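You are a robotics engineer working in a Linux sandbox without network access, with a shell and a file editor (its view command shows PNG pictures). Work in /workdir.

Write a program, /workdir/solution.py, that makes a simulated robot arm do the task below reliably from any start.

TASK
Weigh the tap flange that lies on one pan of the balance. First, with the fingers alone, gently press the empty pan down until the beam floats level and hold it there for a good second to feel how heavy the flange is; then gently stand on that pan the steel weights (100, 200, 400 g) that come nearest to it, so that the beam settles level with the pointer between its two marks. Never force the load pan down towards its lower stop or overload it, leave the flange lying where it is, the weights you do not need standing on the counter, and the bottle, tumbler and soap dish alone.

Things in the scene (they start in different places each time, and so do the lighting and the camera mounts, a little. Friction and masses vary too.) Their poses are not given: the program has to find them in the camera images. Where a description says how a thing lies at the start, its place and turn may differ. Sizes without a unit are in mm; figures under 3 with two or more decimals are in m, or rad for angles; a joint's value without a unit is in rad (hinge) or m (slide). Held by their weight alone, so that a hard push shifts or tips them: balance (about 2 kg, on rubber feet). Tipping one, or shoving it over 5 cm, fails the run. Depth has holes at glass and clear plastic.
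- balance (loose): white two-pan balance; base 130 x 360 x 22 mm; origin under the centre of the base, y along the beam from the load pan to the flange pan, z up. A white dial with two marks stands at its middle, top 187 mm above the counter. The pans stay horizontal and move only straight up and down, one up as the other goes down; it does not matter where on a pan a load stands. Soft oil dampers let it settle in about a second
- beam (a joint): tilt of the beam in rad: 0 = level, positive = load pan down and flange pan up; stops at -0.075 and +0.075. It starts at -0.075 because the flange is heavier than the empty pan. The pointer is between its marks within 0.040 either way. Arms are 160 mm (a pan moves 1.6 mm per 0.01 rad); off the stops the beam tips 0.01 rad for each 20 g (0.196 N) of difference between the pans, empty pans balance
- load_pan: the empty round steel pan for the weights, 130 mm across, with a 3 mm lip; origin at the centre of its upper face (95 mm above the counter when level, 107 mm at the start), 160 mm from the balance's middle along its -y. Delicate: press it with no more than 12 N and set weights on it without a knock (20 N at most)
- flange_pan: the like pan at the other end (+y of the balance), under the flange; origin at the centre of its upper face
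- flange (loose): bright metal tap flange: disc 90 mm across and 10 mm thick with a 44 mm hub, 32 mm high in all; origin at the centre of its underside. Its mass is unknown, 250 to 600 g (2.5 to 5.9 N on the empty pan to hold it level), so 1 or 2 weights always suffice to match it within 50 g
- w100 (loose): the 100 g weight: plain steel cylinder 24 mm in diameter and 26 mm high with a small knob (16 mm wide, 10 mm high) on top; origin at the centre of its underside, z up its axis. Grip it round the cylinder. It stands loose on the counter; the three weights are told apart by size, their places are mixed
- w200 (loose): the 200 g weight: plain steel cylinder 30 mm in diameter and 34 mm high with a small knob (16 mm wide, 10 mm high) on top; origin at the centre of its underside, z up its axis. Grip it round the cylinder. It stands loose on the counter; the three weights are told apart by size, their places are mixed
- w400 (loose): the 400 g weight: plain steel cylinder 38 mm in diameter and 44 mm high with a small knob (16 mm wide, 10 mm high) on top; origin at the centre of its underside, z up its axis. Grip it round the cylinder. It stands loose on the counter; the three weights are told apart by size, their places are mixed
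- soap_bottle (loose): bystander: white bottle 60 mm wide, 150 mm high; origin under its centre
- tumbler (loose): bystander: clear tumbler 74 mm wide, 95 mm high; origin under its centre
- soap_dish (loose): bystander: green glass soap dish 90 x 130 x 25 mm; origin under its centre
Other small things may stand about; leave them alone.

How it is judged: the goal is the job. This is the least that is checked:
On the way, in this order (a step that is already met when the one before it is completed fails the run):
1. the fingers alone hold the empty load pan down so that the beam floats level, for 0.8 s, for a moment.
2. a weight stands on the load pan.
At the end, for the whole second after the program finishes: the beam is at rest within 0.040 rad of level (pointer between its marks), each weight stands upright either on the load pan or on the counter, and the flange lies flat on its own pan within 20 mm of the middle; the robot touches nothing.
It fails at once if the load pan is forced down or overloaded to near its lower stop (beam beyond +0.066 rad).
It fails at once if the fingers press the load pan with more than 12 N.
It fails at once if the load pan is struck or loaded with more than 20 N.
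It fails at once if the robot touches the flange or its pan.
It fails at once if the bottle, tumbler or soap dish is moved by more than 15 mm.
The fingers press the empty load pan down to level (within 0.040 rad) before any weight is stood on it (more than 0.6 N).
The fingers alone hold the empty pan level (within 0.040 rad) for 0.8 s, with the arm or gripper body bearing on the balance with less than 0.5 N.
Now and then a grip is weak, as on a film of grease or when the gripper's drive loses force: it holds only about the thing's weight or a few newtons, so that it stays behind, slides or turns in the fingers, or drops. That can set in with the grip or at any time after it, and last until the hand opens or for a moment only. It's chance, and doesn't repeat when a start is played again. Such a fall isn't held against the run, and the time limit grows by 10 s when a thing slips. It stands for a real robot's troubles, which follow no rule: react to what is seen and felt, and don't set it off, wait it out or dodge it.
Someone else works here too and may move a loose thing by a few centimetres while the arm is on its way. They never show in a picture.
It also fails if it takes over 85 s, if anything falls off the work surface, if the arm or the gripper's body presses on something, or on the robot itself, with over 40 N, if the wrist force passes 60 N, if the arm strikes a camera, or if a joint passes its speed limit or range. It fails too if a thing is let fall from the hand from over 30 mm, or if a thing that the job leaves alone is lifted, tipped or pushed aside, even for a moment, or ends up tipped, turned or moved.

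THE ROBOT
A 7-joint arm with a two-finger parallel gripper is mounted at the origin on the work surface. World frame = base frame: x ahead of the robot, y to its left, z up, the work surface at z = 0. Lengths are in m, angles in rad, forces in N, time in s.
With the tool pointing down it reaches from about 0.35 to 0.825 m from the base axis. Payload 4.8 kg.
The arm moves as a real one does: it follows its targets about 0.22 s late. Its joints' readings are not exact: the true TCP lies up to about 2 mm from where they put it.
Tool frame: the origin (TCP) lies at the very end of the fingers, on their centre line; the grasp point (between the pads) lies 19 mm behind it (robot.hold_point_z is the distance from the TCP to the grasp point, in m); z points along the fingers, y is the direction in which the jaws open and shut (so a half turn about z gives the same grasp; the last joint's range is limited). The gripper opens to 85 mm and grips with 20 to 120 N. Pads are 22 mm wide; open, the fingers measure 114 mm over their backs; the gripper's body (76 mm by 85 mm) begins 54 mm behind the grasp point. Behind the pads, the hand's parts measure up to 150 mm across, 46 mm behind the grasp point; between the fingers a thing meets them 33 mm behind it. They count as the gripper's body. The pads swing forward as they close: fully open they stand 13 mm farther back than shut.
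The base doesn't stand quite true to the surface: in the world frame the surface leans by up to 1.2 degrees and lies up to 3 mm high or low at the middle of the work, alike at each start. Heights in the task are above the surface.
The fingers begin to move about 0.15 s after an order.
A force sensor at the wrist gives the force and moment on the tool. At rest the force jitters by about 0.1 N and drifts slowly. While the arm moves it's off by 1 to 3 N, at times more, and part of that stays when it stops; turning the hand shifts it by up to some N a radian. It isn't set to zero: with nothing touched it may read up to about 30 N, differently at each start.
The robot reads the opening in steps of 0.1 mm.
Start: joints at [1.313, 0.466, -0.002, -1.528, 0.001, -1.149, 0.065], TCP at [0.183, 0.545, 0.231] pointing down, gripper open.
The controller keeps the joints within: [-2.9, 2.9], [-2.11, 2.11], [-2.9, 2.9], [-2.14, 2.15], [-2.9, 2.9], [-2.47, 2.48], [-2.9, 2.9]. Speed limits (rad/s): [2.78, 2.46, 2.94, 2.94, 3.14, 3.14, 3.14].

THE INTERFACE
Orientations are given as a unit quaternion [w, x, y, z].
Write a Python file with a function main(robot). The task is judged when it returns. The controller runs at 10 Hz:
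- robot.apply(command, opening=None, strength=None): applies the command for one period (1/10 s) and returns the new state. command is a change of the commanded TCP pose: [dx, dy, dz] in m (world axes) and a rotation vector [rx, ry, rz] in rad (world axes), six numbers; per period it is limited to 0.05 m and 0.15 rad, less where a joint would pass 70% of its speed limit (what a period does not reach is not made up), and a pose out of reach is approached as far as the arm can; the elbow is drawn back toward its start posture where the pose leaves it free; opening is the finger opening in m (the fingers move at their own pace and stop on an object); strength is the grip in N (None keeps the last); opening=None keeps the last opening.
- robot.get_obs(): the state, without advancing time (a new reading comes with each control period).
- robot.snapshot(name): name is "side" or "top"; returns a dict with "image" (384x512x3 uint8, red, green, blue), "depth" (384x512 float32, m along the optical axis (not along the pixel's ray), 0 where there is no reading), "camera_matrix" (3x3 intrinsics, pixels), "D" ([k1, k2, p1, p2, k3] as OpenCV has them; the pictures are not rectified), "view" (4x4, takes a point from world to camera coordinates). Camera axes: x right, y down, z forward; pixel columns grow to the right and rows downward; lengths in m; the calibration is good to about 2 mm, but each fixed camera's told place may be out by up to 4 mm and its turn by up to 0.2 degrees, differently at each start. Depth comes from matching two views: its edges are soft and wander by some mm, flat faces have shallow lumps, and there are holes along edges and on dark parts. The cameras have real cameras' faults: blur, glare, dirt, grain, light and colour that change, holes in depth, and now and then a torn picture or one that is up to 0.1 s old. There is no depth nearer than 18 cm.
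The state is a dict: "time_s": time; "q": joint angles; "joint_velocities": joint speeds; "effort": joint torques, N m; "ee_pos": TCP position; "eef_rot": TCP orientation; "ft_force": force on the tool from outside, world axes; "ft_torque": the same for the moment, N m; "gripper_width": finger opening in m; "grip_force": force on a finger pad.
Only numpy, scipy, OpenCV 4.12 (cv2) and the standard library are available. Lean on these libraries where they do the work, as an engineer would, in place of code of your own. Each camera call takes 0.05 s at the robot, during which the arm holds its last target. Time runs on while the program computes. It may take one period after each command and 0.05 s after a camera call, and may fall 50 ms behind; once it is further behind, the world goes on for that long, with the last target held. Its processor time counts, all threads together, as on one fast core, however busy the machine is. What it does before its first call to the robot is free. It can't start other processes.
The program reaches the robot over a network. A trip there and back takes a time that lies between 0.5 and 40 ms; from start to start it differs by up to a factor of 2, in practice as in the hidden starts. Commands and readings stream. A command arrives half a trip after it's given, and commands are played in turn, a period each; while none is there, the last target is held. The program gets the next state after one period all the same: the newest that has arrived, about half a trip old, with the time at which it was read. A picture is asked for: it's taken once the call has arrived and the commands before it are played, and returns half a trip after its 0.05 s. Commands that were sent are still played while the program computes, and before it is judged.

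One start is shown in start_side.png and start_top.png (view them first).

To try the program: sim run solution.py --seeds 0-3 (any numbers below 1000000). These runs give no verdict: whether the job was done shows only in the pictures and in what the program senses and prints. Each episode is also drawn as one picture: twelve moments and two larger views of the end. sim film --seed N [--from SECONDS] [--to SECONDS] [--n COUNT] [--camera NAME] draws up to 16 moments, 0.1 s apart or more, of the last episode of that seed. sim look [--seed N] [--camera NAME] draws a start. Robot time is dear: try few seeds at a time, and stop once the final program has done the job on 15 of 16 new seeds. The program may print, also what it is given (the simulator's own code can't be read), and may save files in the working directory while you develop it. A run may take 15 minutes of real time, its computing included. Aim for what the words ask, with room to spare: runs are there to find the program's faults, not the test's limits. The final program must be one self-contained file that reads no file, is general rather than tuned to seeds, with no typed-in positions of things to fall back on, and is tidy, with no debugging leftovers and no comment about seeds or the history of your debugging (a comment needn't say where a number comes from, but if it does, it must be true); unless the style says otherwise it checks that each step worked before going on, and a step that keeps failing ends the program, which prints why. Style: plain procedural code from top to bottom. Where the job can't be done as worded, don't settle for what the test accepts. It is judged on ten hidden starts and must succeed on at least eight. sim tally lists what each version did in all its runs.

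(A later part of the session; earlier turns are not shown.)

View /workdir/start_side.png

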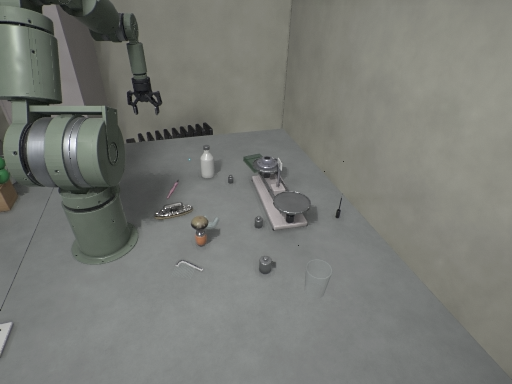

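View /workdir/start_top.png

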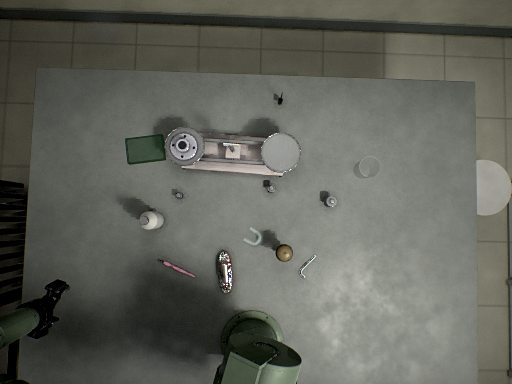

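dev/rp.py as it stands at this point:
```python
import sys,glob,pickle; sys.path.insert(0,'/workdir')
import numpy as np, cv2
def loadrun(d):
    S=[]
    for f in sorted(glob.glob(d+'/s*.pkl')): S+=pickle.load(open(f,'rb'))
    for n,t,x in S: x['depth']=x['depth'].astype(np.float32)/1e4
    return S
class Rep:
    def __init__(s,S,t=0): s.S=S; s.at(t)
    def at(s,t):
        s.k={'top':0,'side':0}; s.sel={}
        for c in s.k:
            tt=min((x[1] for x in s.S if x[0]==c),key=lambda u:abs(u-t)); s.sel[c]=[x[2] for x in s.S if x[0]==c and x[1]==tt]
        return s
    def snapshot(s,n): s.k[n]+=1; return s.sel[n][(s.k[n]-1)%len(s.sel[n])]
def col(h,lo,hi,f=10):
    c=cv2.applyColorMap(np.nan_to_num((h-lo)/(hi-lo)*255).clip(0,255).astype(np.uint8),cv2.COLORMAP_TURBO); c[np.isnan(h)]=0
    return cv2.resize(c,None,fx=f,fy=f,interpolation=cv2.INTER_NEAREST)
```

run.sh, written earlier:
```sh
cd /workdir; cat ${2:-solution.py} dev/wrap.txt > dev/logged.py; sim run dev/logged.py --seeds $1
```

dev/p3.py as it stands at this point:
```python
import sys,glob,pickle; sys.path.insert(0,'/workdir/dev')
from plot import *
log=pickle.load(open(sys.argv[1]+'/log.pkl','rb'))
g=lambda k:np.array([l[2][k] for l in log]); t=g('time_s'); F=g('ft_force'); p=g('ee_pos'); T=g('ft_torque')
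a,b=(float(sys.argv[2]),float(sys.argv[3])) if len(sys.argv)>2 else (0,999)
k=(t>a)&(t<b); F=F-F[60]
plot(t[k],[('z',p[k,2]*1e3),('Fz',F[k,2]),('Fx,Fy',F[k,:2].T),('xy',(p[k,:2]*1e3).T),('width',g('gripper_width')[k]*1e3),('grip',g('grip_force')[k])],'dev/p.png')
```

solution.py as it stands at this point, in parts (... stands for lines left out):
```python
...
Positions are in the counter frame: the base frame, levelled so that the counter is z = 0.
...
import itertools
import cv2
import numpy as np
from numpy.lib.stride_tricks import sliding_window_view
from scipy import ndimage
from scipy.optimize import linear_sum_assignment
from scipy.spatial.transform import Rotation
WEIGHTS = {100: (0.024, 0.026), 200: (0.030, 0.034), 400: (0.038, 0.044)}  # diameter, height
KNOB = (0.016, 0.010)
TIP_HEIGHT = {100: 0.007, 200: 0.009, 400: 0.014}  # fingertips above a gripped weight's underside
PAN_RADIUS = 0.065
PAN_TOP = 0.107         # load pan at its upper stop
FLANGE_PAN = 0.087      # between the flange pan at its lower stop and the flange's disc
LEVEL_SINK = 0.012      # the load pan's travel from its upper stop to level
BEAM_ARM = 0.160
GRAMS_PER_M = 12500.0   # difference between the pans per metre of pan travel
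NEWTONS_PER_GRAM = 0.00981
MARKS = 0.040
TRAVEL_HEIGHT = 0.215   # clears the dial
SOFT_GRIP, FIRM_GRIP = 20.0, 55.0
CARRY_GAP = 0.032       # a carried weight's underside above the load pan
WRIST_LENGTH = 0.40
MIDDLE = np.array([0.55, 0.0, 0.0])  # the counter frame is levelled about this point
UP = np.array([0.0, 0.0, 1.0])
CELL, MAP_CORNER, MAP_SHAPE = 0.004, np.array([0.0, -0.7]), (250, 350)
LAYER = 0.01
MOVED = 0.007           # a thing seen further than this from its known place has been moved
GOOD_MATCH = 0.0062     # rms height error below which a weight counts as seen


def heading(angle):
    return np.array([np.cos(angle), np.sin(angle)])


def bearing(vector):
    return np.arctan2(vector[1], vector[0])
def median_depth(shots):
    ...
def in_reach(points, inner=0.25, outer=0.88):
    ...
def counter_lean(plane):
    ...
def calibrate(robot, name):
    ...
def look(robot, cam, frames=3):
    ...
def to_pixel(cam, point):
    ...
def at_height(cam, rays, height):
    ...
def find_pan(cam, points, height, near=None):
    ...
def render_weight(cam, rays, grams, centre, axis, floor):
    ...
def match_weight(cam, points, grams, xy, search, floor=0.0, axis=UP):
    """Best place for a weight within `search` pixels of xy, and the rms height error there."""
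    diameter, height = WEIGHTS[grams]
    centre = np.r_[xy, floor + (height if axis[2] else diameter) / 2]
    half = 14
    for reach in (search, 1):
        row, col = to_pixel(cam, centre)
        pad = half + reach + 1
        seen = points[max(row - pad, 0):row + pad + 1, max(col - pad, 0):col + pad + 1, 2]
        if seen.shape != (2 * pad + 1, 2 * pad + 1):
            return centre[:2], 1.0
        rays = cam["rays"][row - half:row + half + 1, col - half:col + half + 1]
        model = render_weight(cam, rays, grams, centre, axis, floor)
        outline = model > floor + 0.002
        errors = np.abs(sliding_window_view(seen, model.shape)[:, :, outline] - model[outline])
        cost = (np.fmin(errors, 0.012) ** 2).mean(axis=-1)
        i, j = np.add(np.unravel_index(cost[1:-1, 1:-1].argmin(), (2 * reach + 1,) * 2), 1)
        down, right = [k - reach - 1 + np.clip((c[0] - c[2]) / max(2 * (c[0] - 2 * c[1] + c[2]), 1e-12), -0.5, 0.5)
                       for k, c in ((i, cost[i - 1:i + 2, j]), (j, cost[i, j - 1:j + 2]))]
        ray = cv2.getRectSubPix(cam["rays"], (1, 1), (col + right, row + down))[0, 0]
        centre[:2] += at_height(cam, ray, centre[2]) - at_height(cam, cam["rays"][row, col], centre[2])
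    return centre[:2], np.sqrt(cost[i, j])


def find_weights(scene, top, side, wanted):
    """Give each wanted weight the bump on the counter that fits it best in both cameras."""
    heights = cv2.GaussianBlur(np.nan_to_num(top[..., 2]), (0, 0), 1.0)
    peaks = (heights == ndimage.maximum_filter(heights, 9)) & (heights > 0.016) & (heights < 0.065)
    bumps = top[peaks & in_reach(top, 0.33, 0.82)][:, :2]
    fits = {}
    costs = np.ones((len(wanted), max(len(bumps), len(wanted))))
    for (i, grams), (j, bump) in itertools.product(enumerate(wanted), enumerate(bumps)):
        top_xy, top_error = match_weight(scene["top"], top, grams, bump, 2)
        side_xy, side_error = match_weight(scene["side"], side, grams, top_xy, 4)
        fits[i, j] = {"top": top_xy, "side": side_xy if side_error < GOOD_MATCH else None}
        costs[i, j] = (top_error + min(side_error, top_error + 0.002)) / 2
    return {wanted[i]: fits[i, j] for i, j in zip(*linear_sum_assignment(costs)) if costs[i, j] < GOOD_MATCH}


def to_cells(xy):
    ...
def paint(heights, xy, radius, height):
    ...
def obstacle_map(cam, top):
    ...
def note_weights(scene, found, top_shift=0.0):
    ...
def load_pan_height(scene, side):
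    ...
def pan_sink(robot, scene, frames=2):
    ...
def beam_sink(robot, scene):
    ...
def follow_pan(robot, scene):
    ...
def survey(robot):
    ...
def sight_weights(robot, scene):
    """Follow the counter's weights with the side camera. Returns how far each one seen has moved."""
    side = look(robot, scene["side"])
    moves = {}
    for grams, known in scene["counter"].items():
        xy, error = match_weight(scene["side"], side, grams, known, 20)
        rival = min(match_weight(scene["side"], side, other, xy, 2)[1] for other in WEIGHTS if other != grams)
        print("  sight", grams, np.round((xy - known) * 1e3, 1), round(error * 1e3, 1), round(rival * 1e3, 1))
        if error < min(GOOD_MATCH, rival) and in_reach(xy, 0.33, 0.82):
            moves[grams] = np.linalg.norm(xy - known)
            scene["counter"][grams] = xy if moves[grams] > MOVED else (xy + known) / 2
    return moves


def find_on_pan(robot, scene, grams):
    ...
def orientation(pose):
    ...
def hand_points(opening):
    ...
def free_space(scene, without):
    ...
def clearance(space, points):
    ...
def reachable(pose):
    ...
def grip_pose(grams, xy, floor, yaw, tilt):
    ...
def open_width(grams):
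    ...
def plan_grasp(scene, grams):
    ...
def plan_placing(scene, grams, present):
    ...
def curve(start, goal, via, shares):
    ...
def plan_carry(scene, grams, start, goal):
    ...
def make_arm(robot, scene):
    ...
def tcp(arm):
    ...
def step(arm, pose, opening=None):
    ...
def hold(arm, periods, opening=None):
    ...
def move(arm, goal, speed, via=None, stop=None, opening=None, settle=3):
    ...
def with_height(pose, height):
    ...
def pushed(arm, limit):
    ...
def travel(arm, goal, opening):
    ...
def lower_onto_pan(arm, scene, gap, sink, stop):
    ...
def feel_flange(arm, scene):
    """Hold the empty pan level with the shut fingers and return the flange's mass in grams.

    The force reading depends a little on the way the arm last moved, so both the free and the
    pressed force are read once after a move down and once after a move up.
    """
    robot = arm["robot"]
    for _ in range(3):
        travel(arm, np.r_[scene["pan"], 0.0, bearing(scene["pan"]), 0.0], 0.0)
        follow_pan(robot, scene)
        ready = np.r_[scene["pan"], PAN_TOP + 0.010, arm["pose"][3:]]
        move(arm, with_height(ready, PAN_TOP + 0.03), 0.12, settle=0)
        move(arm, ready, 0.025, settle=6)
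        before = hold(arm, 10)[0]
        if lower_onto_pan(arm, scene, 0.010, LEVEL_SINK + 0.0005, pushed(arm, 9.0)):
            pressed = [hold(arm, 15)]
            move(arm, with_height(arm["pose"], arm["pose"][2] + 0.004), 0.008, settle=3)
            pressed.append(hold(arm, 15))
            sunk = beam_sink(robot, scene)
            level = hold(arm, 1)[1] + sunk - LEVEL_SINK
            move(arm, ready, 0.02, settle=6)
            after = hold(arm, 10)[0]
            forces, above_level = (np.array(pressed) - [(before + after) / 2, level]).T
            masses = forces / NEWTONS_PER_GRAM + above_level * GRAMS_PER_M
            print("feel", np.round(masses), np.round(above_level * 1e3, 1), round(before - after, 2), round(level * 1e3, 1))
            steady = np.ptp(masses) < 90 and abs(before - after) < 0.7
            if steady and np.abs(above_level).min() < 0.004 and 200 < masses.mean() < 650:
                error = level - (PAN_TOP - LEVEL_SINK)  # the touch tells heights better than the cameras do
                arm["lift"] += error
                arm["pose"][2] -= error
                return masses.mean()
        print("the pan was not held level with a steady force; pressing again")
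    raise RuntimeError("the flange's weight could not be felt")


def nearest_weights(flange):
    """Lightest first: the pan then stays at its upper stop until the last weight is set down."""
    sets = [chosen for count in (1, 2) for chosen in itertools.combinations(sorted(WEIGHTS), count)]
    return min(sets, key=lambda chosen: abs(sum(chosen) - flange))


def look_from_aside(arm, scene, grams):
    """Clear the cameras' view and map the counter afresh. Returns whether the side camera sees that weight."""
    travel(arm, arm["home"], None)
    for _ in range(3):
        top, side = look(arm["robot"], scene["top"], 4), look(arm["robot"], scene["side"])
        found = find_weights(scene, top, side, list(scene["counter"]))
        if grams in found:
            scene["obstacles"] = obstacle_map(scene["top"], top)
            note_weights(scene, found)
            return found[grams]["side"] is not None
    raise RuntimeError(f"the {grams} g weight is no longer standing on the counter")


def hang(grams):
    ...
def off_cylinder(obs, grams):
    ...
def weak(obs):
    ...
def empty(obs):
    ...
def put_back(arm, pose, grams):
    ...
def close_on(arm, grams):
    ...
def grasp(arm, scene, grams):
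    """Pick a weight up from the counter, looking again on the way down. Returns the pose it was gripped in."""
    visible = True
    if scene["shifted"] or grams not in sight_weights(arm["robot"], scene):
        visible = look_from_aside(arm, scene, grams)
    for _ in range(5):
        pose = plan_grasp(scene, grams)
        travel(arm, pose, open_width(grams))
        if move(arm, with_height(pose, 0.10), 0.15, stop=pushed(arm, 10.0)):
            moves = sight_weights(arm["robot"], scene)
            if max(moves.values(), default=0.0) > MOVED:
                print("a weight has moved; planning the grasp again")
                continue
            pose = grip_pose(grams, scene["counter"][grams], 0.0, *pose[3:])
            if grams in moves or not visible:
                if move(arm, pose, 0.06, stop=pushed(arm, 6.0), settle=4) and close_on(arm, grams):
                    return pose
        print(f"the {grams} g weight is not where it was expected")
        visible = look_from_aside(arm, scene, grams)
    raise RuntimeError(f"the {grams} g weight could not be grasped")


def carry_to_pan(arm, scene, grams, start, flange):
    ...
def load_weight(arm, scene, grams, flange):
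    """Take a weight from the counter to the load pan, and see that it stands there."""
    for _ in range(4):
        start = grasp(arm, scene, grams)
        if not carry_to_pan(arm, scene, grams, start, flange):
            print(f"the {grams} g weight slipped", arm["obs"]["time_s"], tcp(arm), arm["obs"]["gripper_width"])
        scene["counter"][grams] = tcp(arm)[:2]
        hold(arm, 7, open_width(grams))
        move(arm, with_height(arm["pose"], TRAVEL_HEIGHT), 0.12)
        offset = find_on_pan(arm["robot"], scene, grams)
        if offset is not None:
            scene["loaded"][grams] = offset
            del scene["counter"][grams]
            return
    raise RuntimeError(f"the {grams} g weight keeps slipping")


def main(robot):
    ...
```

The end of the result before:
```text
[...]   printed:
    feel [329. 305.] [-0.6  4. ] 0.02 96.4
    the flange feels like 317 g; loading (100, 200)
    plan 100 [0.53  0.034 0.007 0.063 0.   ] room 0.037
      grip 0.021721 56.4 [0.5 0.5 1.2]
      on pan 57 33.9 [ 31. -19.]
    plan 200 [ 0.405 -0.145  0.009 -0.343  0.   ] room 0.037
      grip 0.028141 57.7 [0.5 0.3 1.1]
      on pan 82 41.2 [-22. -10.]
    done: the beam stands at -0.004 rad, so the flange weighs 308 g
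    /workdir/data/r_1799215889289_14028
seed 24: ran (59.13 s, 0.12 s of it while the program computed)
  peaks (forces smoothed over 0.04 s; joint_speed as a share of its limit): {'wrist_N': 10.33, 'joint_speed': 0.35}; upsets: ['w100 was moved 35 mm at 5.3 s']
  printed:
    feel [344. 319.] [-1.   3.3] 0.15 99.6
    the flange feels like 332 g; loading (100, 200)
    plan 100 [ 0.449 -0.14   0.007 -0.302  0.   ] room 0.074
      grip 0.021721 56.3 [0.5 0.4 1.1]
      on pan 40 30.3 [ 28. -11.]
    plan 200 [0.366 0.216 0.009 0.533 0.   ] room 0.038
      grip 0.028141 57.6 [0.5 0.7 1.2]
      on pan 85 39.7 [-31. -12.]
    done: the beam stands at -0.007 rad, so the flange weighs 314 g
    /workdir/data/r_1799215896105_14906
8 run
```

```bash
cd /workdir; sed -n '/^seed 21: ran/,/^seed 22/p' dev/out.txt | grep -e sight -e plan -e where; python3 dev/p3.py data/r_1799215894269_8745;  grep -h sight dev/out.txt | awk '{print $2, $(NF-1)}' | sort -k2 -n | awk '$2>4.5' | tr '\n' ';'; cat > dev/t7.py <<'E'
import sys,re; sys.path.insert(0,'/workdir/dev')
from rp import *
from solution import *
S=loadrun(sys.argv[1]); r=Rep(S); sc=survey(r); ts=sorted({x[1] for x in S if x[0]=='side'}); print(ts)
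out=[]
for t in [t for t in ts if 18<t<36]:
    r.at(t); side=look(r,sc['side']); a,b=to_pixel(sc['side'],np.r_[sc['counter'][100],.02])
    out.append(np.vstack([col(side[a-30:a+20,b-25:b+25,2],-.01,.12,7),cv2.resize(r.sel['side'][0]['image'][a-30:a+20,b-25:b+25,::-1],None,fx=7,fy=7)]))
cv2.imwrite('dev/a.png',np.hstack(out))
E
python3 dev/t7.py data/r_1799215894269_8745
```

View /workdir/dev/p.png

View /workdir/dev/a.png

```text
      sight 100 [1.5 0.2] 6.9 8.6
      sight 200 [-1.6  0. ] 3.3 6.4
      sight 400 [ 0.5 -0. ] 3.3 7.4
    plan 100 [0.536 0.186 0.007 0.334 0.   ] room 0.066
      sight 100 [ 1.9 -2.9] 6.4 8.9
      sight 200 [-1.9 -0.8] 3.5 6.6
      sight 400 [0.7 0.9] 3.5 7.2
    the 100 g weight is not where it was expected
    plan 100 [0.535 0.188 0.007 0.338 0.   ] room 0.066
      sight 100 [ 0.3 -5.6] 6.3 8.7
      sight 200 [-2.4 -1. ] 3.7 6.6
      sight 400 [1.2 1.7] 3.6 7.2
      sight 200 [-0.2  0.1] 3.4 6.8
      sight 400 [0.6 0.3] 3.4 7.2
    plan 200 [ 0.556 -0.006  0.009 -0.01   0.   ] room 0.034
      sight 200 [-0.1 -0.4] 3.6 7.1
      sight 400 [0.6 0.8] 3.5 7.3
200 4.6;400 4.6;200 4.7;400 4.7;400 5.0;400 5.3;100 6.3;100 6.4;100 6.9;200 6.9;200 7.4;200 7.5;400 7.8;400 8.5;400 8.5;200 8.8;200 9.3;200 9.7;[0, 4.75, 8.1167, 10.175, 11.1417, 15.2, 18.4583, 22.8083, 26.4333, 29.275, 32.9083, 50.15, 50.4167, 51.675, 53.7417, 55.8, 59.275, 67.3167, 67.575, 68.8417, 70.8083, 72.075, 74.2417, 75.075]
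```

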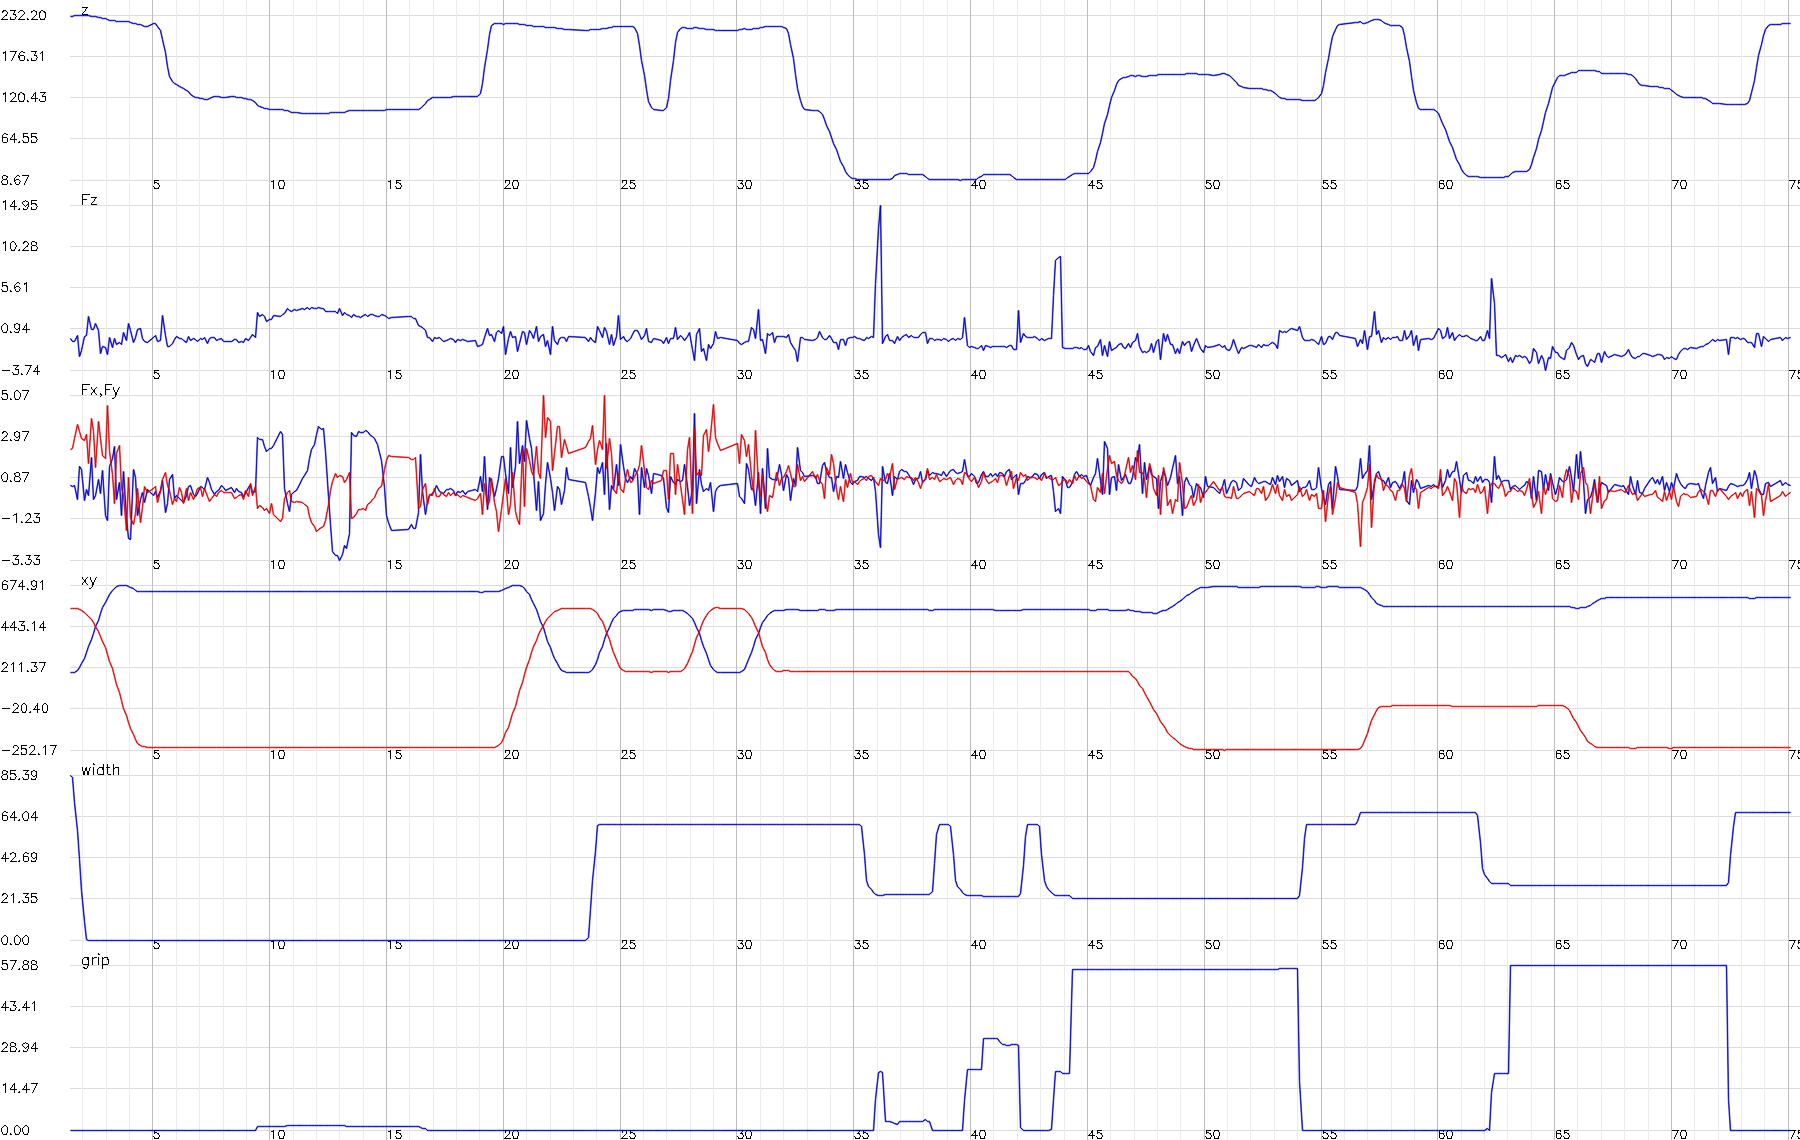

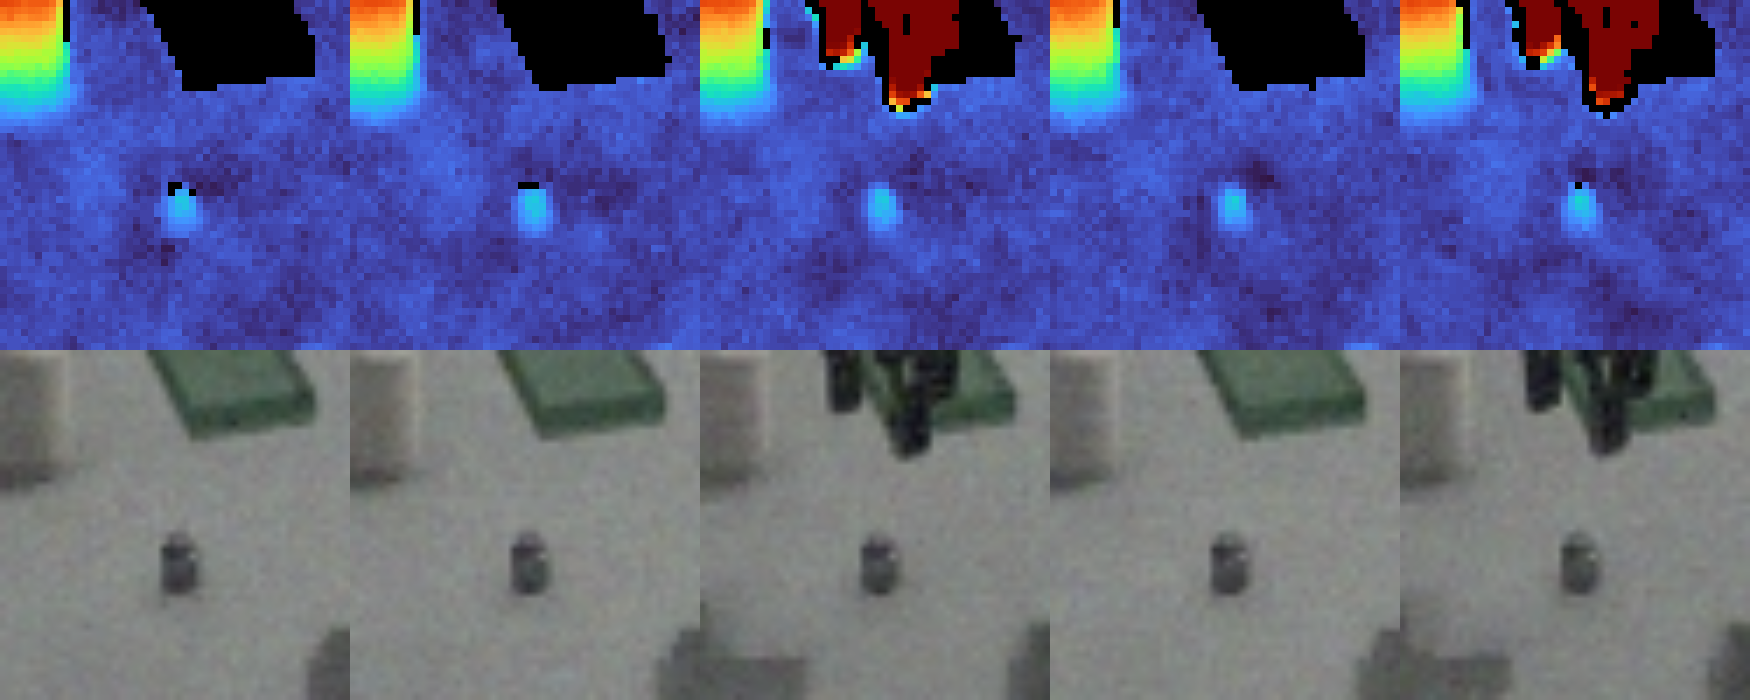

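```bash
cd /workdir; python3 - <<'E'
s=open('solution.py').read()
def rep(a,b):
    global s
    assert s.count(a)==1,(a,s.count(a)); s=s.replace(a,b)
open('dev/old.py','w').write(s)
rep('''        rays = cam["rays"][row - half''','''        bare = seen[np.abs(seen) < 0.008]
        seen = seen - (np.median(bare) if bare.size else 0.0)
        rays = cam["rays"][row - half''')
rep("cost = (np.fmin(errors, 0.012) ** 2).mean(axis=-1)","cost = (np.minimum(np.nan_to_num(errors, nan=0.008), 0.012) ** 2).mean(axis=-1)")
open('dev/new.py','w').write(s)
E
cat > dev/t8.py <<'E'
import sys,re; sys.path.insert(0,'/workdir/dev')
from rp import *
import old,new
np.set_printoptions(precision=1,suppress=True,linewidth=200)
R={m:{'true':[],'wrong':[],'none':[],'top':[]} for m in (old,new)}
for d in sorted(glob.glob('data/r_*')):
    S=loadrun(d); r=Rep(S); sc=old.survey(r); side=old.look(r,sc['side']); top=old.look(r,sc['top'])
    for g,xy in sc['counter'].items():
        for m in R:
            R[m]['true'].append(m.match_weight(sc['side'],side,g,xy,4)[1])
            R[m]['top'].append(m.match_weight(sc['top'],top,g,xy,2)[1])
            R[m]['wrong'].append(min(m.match_weight(sc['side'],side,k,xy,2)[1] for k in old.WEIGHTS if k!=g))
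            # the weight wiped from the picture: what else would match?
            s2=side.copy(); a,b=old.to_pixel(sc['side'],np.r_[xy,.02]); w=s2[a-13:a+11,b-10:b+11,2]; w[(w<.07)|np.isnan(w)]=0
            R[m]['none'].append(m.match_weight(sc['side'],s2,g,xy,20)[1])
for m in R:
    for k,v in R[m].items():
        v=np.sort(v)*1e3; print(m.__name__,k,v[:6],np.median(v).round(1),v[-6:])
E
python3 dev/t8.py
```

```text
old true [1.8 2.  2.  2.3 2.4 2.4] 3.1 [4.2 4.4 4.5 4.5 4.8 6.1]
old wrong [5.9 6.2 6.2 6.4 6.5 6.6] 7.1 [7.8 7.8 7.9 8.  8.2 8.6]
old none [6.7 6.7 6.9 6.9 6.9 7.1] 8.9 [10.1 10.1 10.2 10.2 10.3 10.4]
old top [2.2 2.4 2.6 2.8 2.9 2.9] 3.9 [5.5 5.6 5.6 5.8 6.4 6.9]
new true [1.8 2.  2.2 2.3 2.4 2.4] 3.1 [4.3 4.3 4.6 4.6 4.7 5.8]
new wrong [5.9 6.2 6.3 6.6 6.6 6.6] 7.1 [7.9 7.9 7.9 8.  8.3 8.5]
new none [6.7 6.7 6.9 6.9 7.  7.1] 8.4 [ 9.9 10.  10.1 10.2 10.2 10.5]
new top [2.2 2.2 2.6 2.7 2.8 2.9] 3.9 [5.4 5.4 5.6 5.6 6.  6.2]
```

```bash
cd /workdir; python3 - <<'E'
s=open('solution.py').read()
def rep(a,b):
    global s
    assert s.count(a)==1,(a,s.count(a)); s=s.replace(a,b)
rep("cost = (np.fmin(errors, 0.012) ** 2).mean(axis=-1)","cost = (np.minimum(np.nan_to_num(errors, nan=0.008), 0.012) ** 2).mean(axis=-1)")
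rep('''GOOD_MATCH = 0.0062     # rms height error below which a weight counts as seen
''','''GOOD_MATCH = 0.0062     # rms height error below which a weight counts as seen
FAIR_MATCH = 0.0075     # the same where its place is known, or both cameras search the whole counter
''')
rep('if costs[i, j] < GOOD_MATCH','if costs[i, j] < FAIR_MATCH')
rep('''        if error < min(GOOD_MATCH, rival) and in_reach(xy, 0.33, 0.82):
            moves[grams] = np.linalg.norm(xy - known)
            scene["counter"][grams] = xy if moves[grams] > MOVED else (xy + known) / 2
''','''        distance = np.linalg.norm(xy - known)
        if distance <= MOVED and error < FAIR_MATCH:
            moves[grams], scene["counter"][grams] = distance, (xy + known) / 2
        elif error < min(GOOD_MATCH, rival) and in_reach(xy, *WEIGHT_REACH):
            moves[grams], scene["counter"][grams] = distance, xy
''')
rep('in_reach(top, 0.33, 0.82)','in_reach(top, *WEIGHT_REACH)')
rep('WRIST_LENGTH = 0.40','WEIGHT_REACH = (0.33, 0.82)  # distances from the base at which a weight can be picked up\nWRIST_LENGTH = 0.40')
rep('''    visible = True
    if scene["shifted"] or grams not in sight_weights(arm["robot"], scene):
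        visible = look_from_aside(arm, scene, grams)
''','''    if scene["shifted"]:
        look_from_aside(arm, scene, grams)
    sight_weights(arm["robot"], scene)
    checked = False
''')
rep('if grams in moves or not visible:','if grams in moves or checked:')
rep('''        visible = look_from_aside(arm, scene, grams)
    raise''','''        look_from_aside(arm, scene, grams)
        checked = True
    raise''')
rep(''' afresh. Returns whether the side camera sees that weight."""''',''' afresh, with that weight on it."""''')
rep('return found[grams]["side"] is not None','return')
rep('''            del scene["counter"][grams]
            return
''','''            del scene["counter"][grams]
            return
        if grams not in sight_weights(arm["robot"], scene):
            look_from_aside(arm, scene, grams)
''')
rep('arm["pose"][2] + 0.004), 0.008','arm["pose"][2] + 0.0035), 0.007')
open('solution.py','w').write(s)
E
cat > dev/fault.txt <<'E'

_main0 = main
def main(robot):
    st = {'n': 0, 'done': False, 'open': 0.085, 'o': None, 'p0': None, 'k': 0}
    class R:
        def get_obs(s): return robot.get_obs()
        def snapshot(s, n): return robot.snapshot(n)
        def apply(s, c, opening=None, strength=None):
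            o = st['o']
            if opening is not None: st['open'] = opening
            opening = st['open']
            if o is not None and o['grip_force'] > 45 and o['gripper_width'] > 0.01 and not st['done']:
                if st['p0'] is None: st['p0'] = o['ee_pos'].copy()
                if TRIGGER(o, np.linalg.norm(o['ee_pos'][:2] - st['p0'][:2])):
                    st.update(done=True, n=NP, w=o['gripper_width']); print('FAULT', o['time_s'], o['ee_pos'])
            fake = st['n'] > 0
            if fake:
                st['n'] -= 1
                if not FAKEWEAK: opening = st['w'] + 0.003
            st['o'] = robot.apply(c, opening=opening, strength=strength)
            return dict(st['o'], grip_force=5.0) if fake and FAKEWEAK else st['o']
    _main0(R())
E
mk(){ (cat solution.py; echo "TRIGGER=lambda o,d: $2; NP=$3; FAKEWEAK=$4" | sed 's/; /\n/g'; cat dev/fault.txt) > dev/f_$1.py; }
mk a "d>0.06" 2 False; mk b "o['ee_pos'][2]>0.07" 5 True;  mk c "o['ee_pos'][2]>0.09" 2 False
(bash dev/run.sh 19,22 dev/f_a.py; bash dev/run.sh 5 dev/f_b.py; bash dev/run.sh 3 dev/f_c.py) | tee dev/out.txt | grep -v -e lower -e carry
```

```text
seed 19: ran (33.06 s, 0.06 s of it while the program computed)
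  peaks (forces smoothed over 0.04 s; joint_speed as a share of its limit): {'wrist_N': 11.62, 'joint_speed': 0.25}
  printed:
    feel [428. 418.] [-1.3  2.9] 0.2 96.6
    the flange feels like 423 g; loading (400,)
      sight 100 [ 1.1 -0.2] 2.6 7.7
      sight 200 [0.5 1.1] 3.8 6.1
      sight 400 [-0.3 -1.3] 4.4 7.2
    plan 400 [ 0.438 -0.161  0.014 -0.352  0.   ] room 0.051
      sight 100 [0.6 0.4] 2.4 7.7
      sight 200 [ -85.3 -124.6] 8.5 7.8
      sight 400 [-0.4  0.7] 3.8 7.3
      grip 0.036487 59.3 [-1.7  1.2  0.4]
    FAULT 27.7333 [ 0.50879066 -0.13461705  0.15604824]
    the 400 g weight slipped 28.6333 [ 0.61971284 -0.09766855  0.15304919] 0.0
      on pan 130 49.9 [-27. -38.]
    done: the beam stands at -0.004 rad, so the flange weighs 409 g
    /workdir/data/r_1799216029088_2682
seed 22: ran (65.43 s, 0.12 s of it while the program computed)
  peaks (forces smoothed over 0.04 s; joint_speed as a share of its limit): {'wrist_N': 6.92, 'joint_speed': 0.27}
  printed:
    feel [287. 280.] [-1.3  2.6] 0.08 92.4
    the flange feels like 283 g; loading (100, 200)
      sight 100 [0.1 0.3] 2.6 7.0
      sight 200 [0.1 1.2] 2.9 6.6
      sight 400 [ 0.3 -0.4] 3.3 7.3
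    plan 100 [0.498 0.183 0.007 0.353 0.   ] room 0.026
      sight 100 [-0.3 -0.3] 2.2 7.4
      sight 200 [0.6 0.2] 2.9 6.8
      sight 400 [-0.4 -0.9] 2.7 7.1
      grip 0.021721 56.2 [0.5 0.6 1.2]
    FAULT 29.4833 [0.50123682 0.12039876 0.14975358]
    the 100 g weight slipped 30.3833 [ 0.53248419 -0.04882755  0.14899651] 0.0
      sight 100 [-30.8  41.4] 6.4 9.0
      sight 200 [-1.1  0.1] 2.6 6.5
      sight 400 [0.7 0. ] 3.4 7.2
      sight 100 [-2.1 -8.6] 7.1 9.1
      sight 200 [0.3 0.2] 2.6 6.6
      sight 400 [ 0.2 -0.5] 3.6 7.2
    plan 100 [ 5.030e-01 -1.000e-03  7.000e-03  1.045e+00  0.000e+00] room 0.021
      sight 100 [-2.3 -9.1] 6.8 9.1
      sight 200 [-0.2  0.1] 2.8 6.8
      sight 400 [ 0.2 -0. ] 3.4 7.2
    the 100 g weight is not where it was expected
    plan 100 [ 5.040e-01 -1.000e-03  7.000e-03  1.044e+00  0.000e+00] room 0.022
      sight 100 [-1.5 -7.9] 5.8 8.7
      sight 200 [0.5 0.8] 3.1 6.7
      sight 400 [-0.4  0. ] 3.2 7.1
    a weight has moved; planning the grasp again
    plan 100 [ 0.5   -0.011  0.008  0.854  0.175] room 0.022
      sight 100 [-0.8 -0.2] 6.3 9.2
      sight 200 [-0.4 -0.9] 3.5 6.4
      sight 400 [ 0.  -1.1] 3.4 7.2
      grip 0.020223 47.6 [0.2 0.2 0.7]
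      on pan 47 23.7 [ 38. -12.]
    stopped: the 100 g weight has fallen over on the load pan
    /workdir/data/r_1799216064150_2683
seed 19 drawn, picture: /workdir/pics/film_43_19.png
seed 22 drawn, picture: /workdir/pics/film_43_22.png
2 run
seed 5: ran (54.53 s, 0.07 s of it while the program computed)
  peaks (forces smoothed over 0.04 s; joint_speed as a share of its limit): {'wrist_N': 43.7, 'joint_speed': 0.41}
  printed:
    feel [389. 373.] [-0.8  3.4] 0.25 97.3
    the flange feels like 381 g; loading (400,)
      sight 100 [-0.4  1.5] 3.8 8.0
      sight 200 [ 0.  -0.6] 3.3 6.6
      sight 400 [1.  1.2] 3.0 6.8
    plan 400 [ 0.521 -0.241  0.014  0.613  0.   ] room 0.02
      sight 100 [-0.2  0.9] 3.0 7.7
      sight 200 [-0.3 -1. ] 3.3 6.2
      sight 400 [0.7 0.6] 3.5 6.8
      grip 0.036487 55.5 [0.4 0.4 1.1]
    FAULT 27.0167 [ 0.52091353 -0.240286    0.08012983]
    the 400 g weight slipped 31.9167 [ 0.52099146 -0.24026023  0.01628053] 0.074044
      sight 100 [-0.9 -2.7] 4.6 8.2
      sight 200 [-0.1  1. ] 2.7 7.0
      sight 400 [-1.4  3.2] 3.2 6.7
      sight 100 [1.1 2.3] 3.4 7.9
      sight 200 [0.6 0. ] 3.2 6.3
      sight 400 [-1.8  1.1] 3.8 6.8
    plan 400 [ 0.522 -0.237  0.015  0.443 -0.175] room 0.026
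      sight 100 [-0.6 -1.2] 4.2 8.0
      sight 200 [-0.4 -0.3] 3.1 6.4
      sight 400 [-0.3  0.9] 3.2 7.0
      grip 0.03638 59.4 [0.5 0.4 0.8]
      on pan 147 52.8 [ 21. -18.]
    done: the beam stands at +0.019 rad, so the flange weighs 363 g
    /workdir/data/r_1799216140582_9157
seed 5 drawn, picture: /workdir/pics/film_44_5.png
1 run
seed 3: ran (92.27 s, 0.38 s of it while the program computed)
  peaks (forces smoothed over 0.04 s; joint_speed as a share of its limit): {'wrist_N': 23.77, 'joint_speed': 0.39}; upsets: ['w100 was moved 25 mm at 5.6 s']
  printed:
    feel [344. 349.] [-2.6  1.5] -0.06 98.7
    the flange feels like 346 g; loading (100, 200)
      sight 100 [-12.7  22. ] 2.5 7.4
      sight 200 [0.3 0.2] 3.3 6.8
      sight 400 [1.3 0.7] 2.7 6.7
    plan 100 [ 0.418 -0.089  0.007 -0.21   0.   ] room 0.03
      sight 100 [0.5 0.5] 2.7 7.5
      sight 200 [ 0.  -0.4] 3.3 6.6
      sight 400 [-0.9 -1. ] 4.2 7.2
      grip 0.021828 56.3 [0.6 0.4 1.2]
    FAULT 27.9 [ 0.41782196 -0.08688752  0.09603613]
    the 100 g weight slipped 28.5 [ 0.41829668 -0.08820345  0.13953302] 0.000107
      sight 100 [  5.9 -52.5] 5.5 8.1
      sight 200 [-0.4 -0.8] 3.9 6.3
      sight 400 [-0.1  0.8] 3.4 6.7
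      sight 100 [ 0.5 -0.9] 5.7 8.6
      sight 200 [-0.1  0.5] 3.7 6.7
      sight 400 [-0.2  0.3] 3.1 6.8
    plan 100 [ 0.424 -0.141  0.007 -0.321  0.   ] room 0.05
      sight 100 [-0.3 -0.8] 4.6 8.2
      sight 200 [-0.4  0.1] 3.8 6.5
      sight 400 [ 0.  -1.1] 4.0 6.6
    the 100 g weight is not where it was expected
    plan 100 [ 0.421 -0.142  0.007 -0.326  0.   ] room 0.046
      sight 100 [-1.  -3.9] 4.1 8.3
      sight 200 [0.4 0.2] 3.3 6.8
      sight 400 [ 0.3 -0.1] 4.0 6.9
    the 100 g weight is not where it was expected
    plan 100 [ 0.417 -0.145  0.007 -0.334  0.   ] room 0.043
      sight 100 [ 1.  -3.5] 3.9 8.1
      sight 200 [0.1 0.3] 3.4 6.7
      sight 400 [-1.2 -0.8] 4.6 6.8
    the 100 g weight is not where it was expected
    plan 100 [ 0.416 -0.147  0.007 -0.339  0.   ] room 0.042
      sight 100 [-0.7 -4.5] 4.8 8.6
      sight 200 [-0.1 -1.1] 3.7 6.5
      sight 400 [-1.6 -1.3] 4.6 6.5
    the 100 g weight is not where it was expected
    plan 100 [ 0.414 -0.147  0.007 -0.342  0.   ] room 0.042
      sight 100 [-0.3 -5.1] 4.2 8.3
      sight 200 [ 0.4 -0. ] 3.1 6.8
      sight 400 [-1.4 -1.1] 5.6 6.5
    the 100 g weight is not where it was expected
    stopped: the 100 g weight could not be grasped
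    /workdir/data/r_1799216261322_13592
seed 3 drawn, picture: /workdir/pics/film_45_3.png
1 run
```

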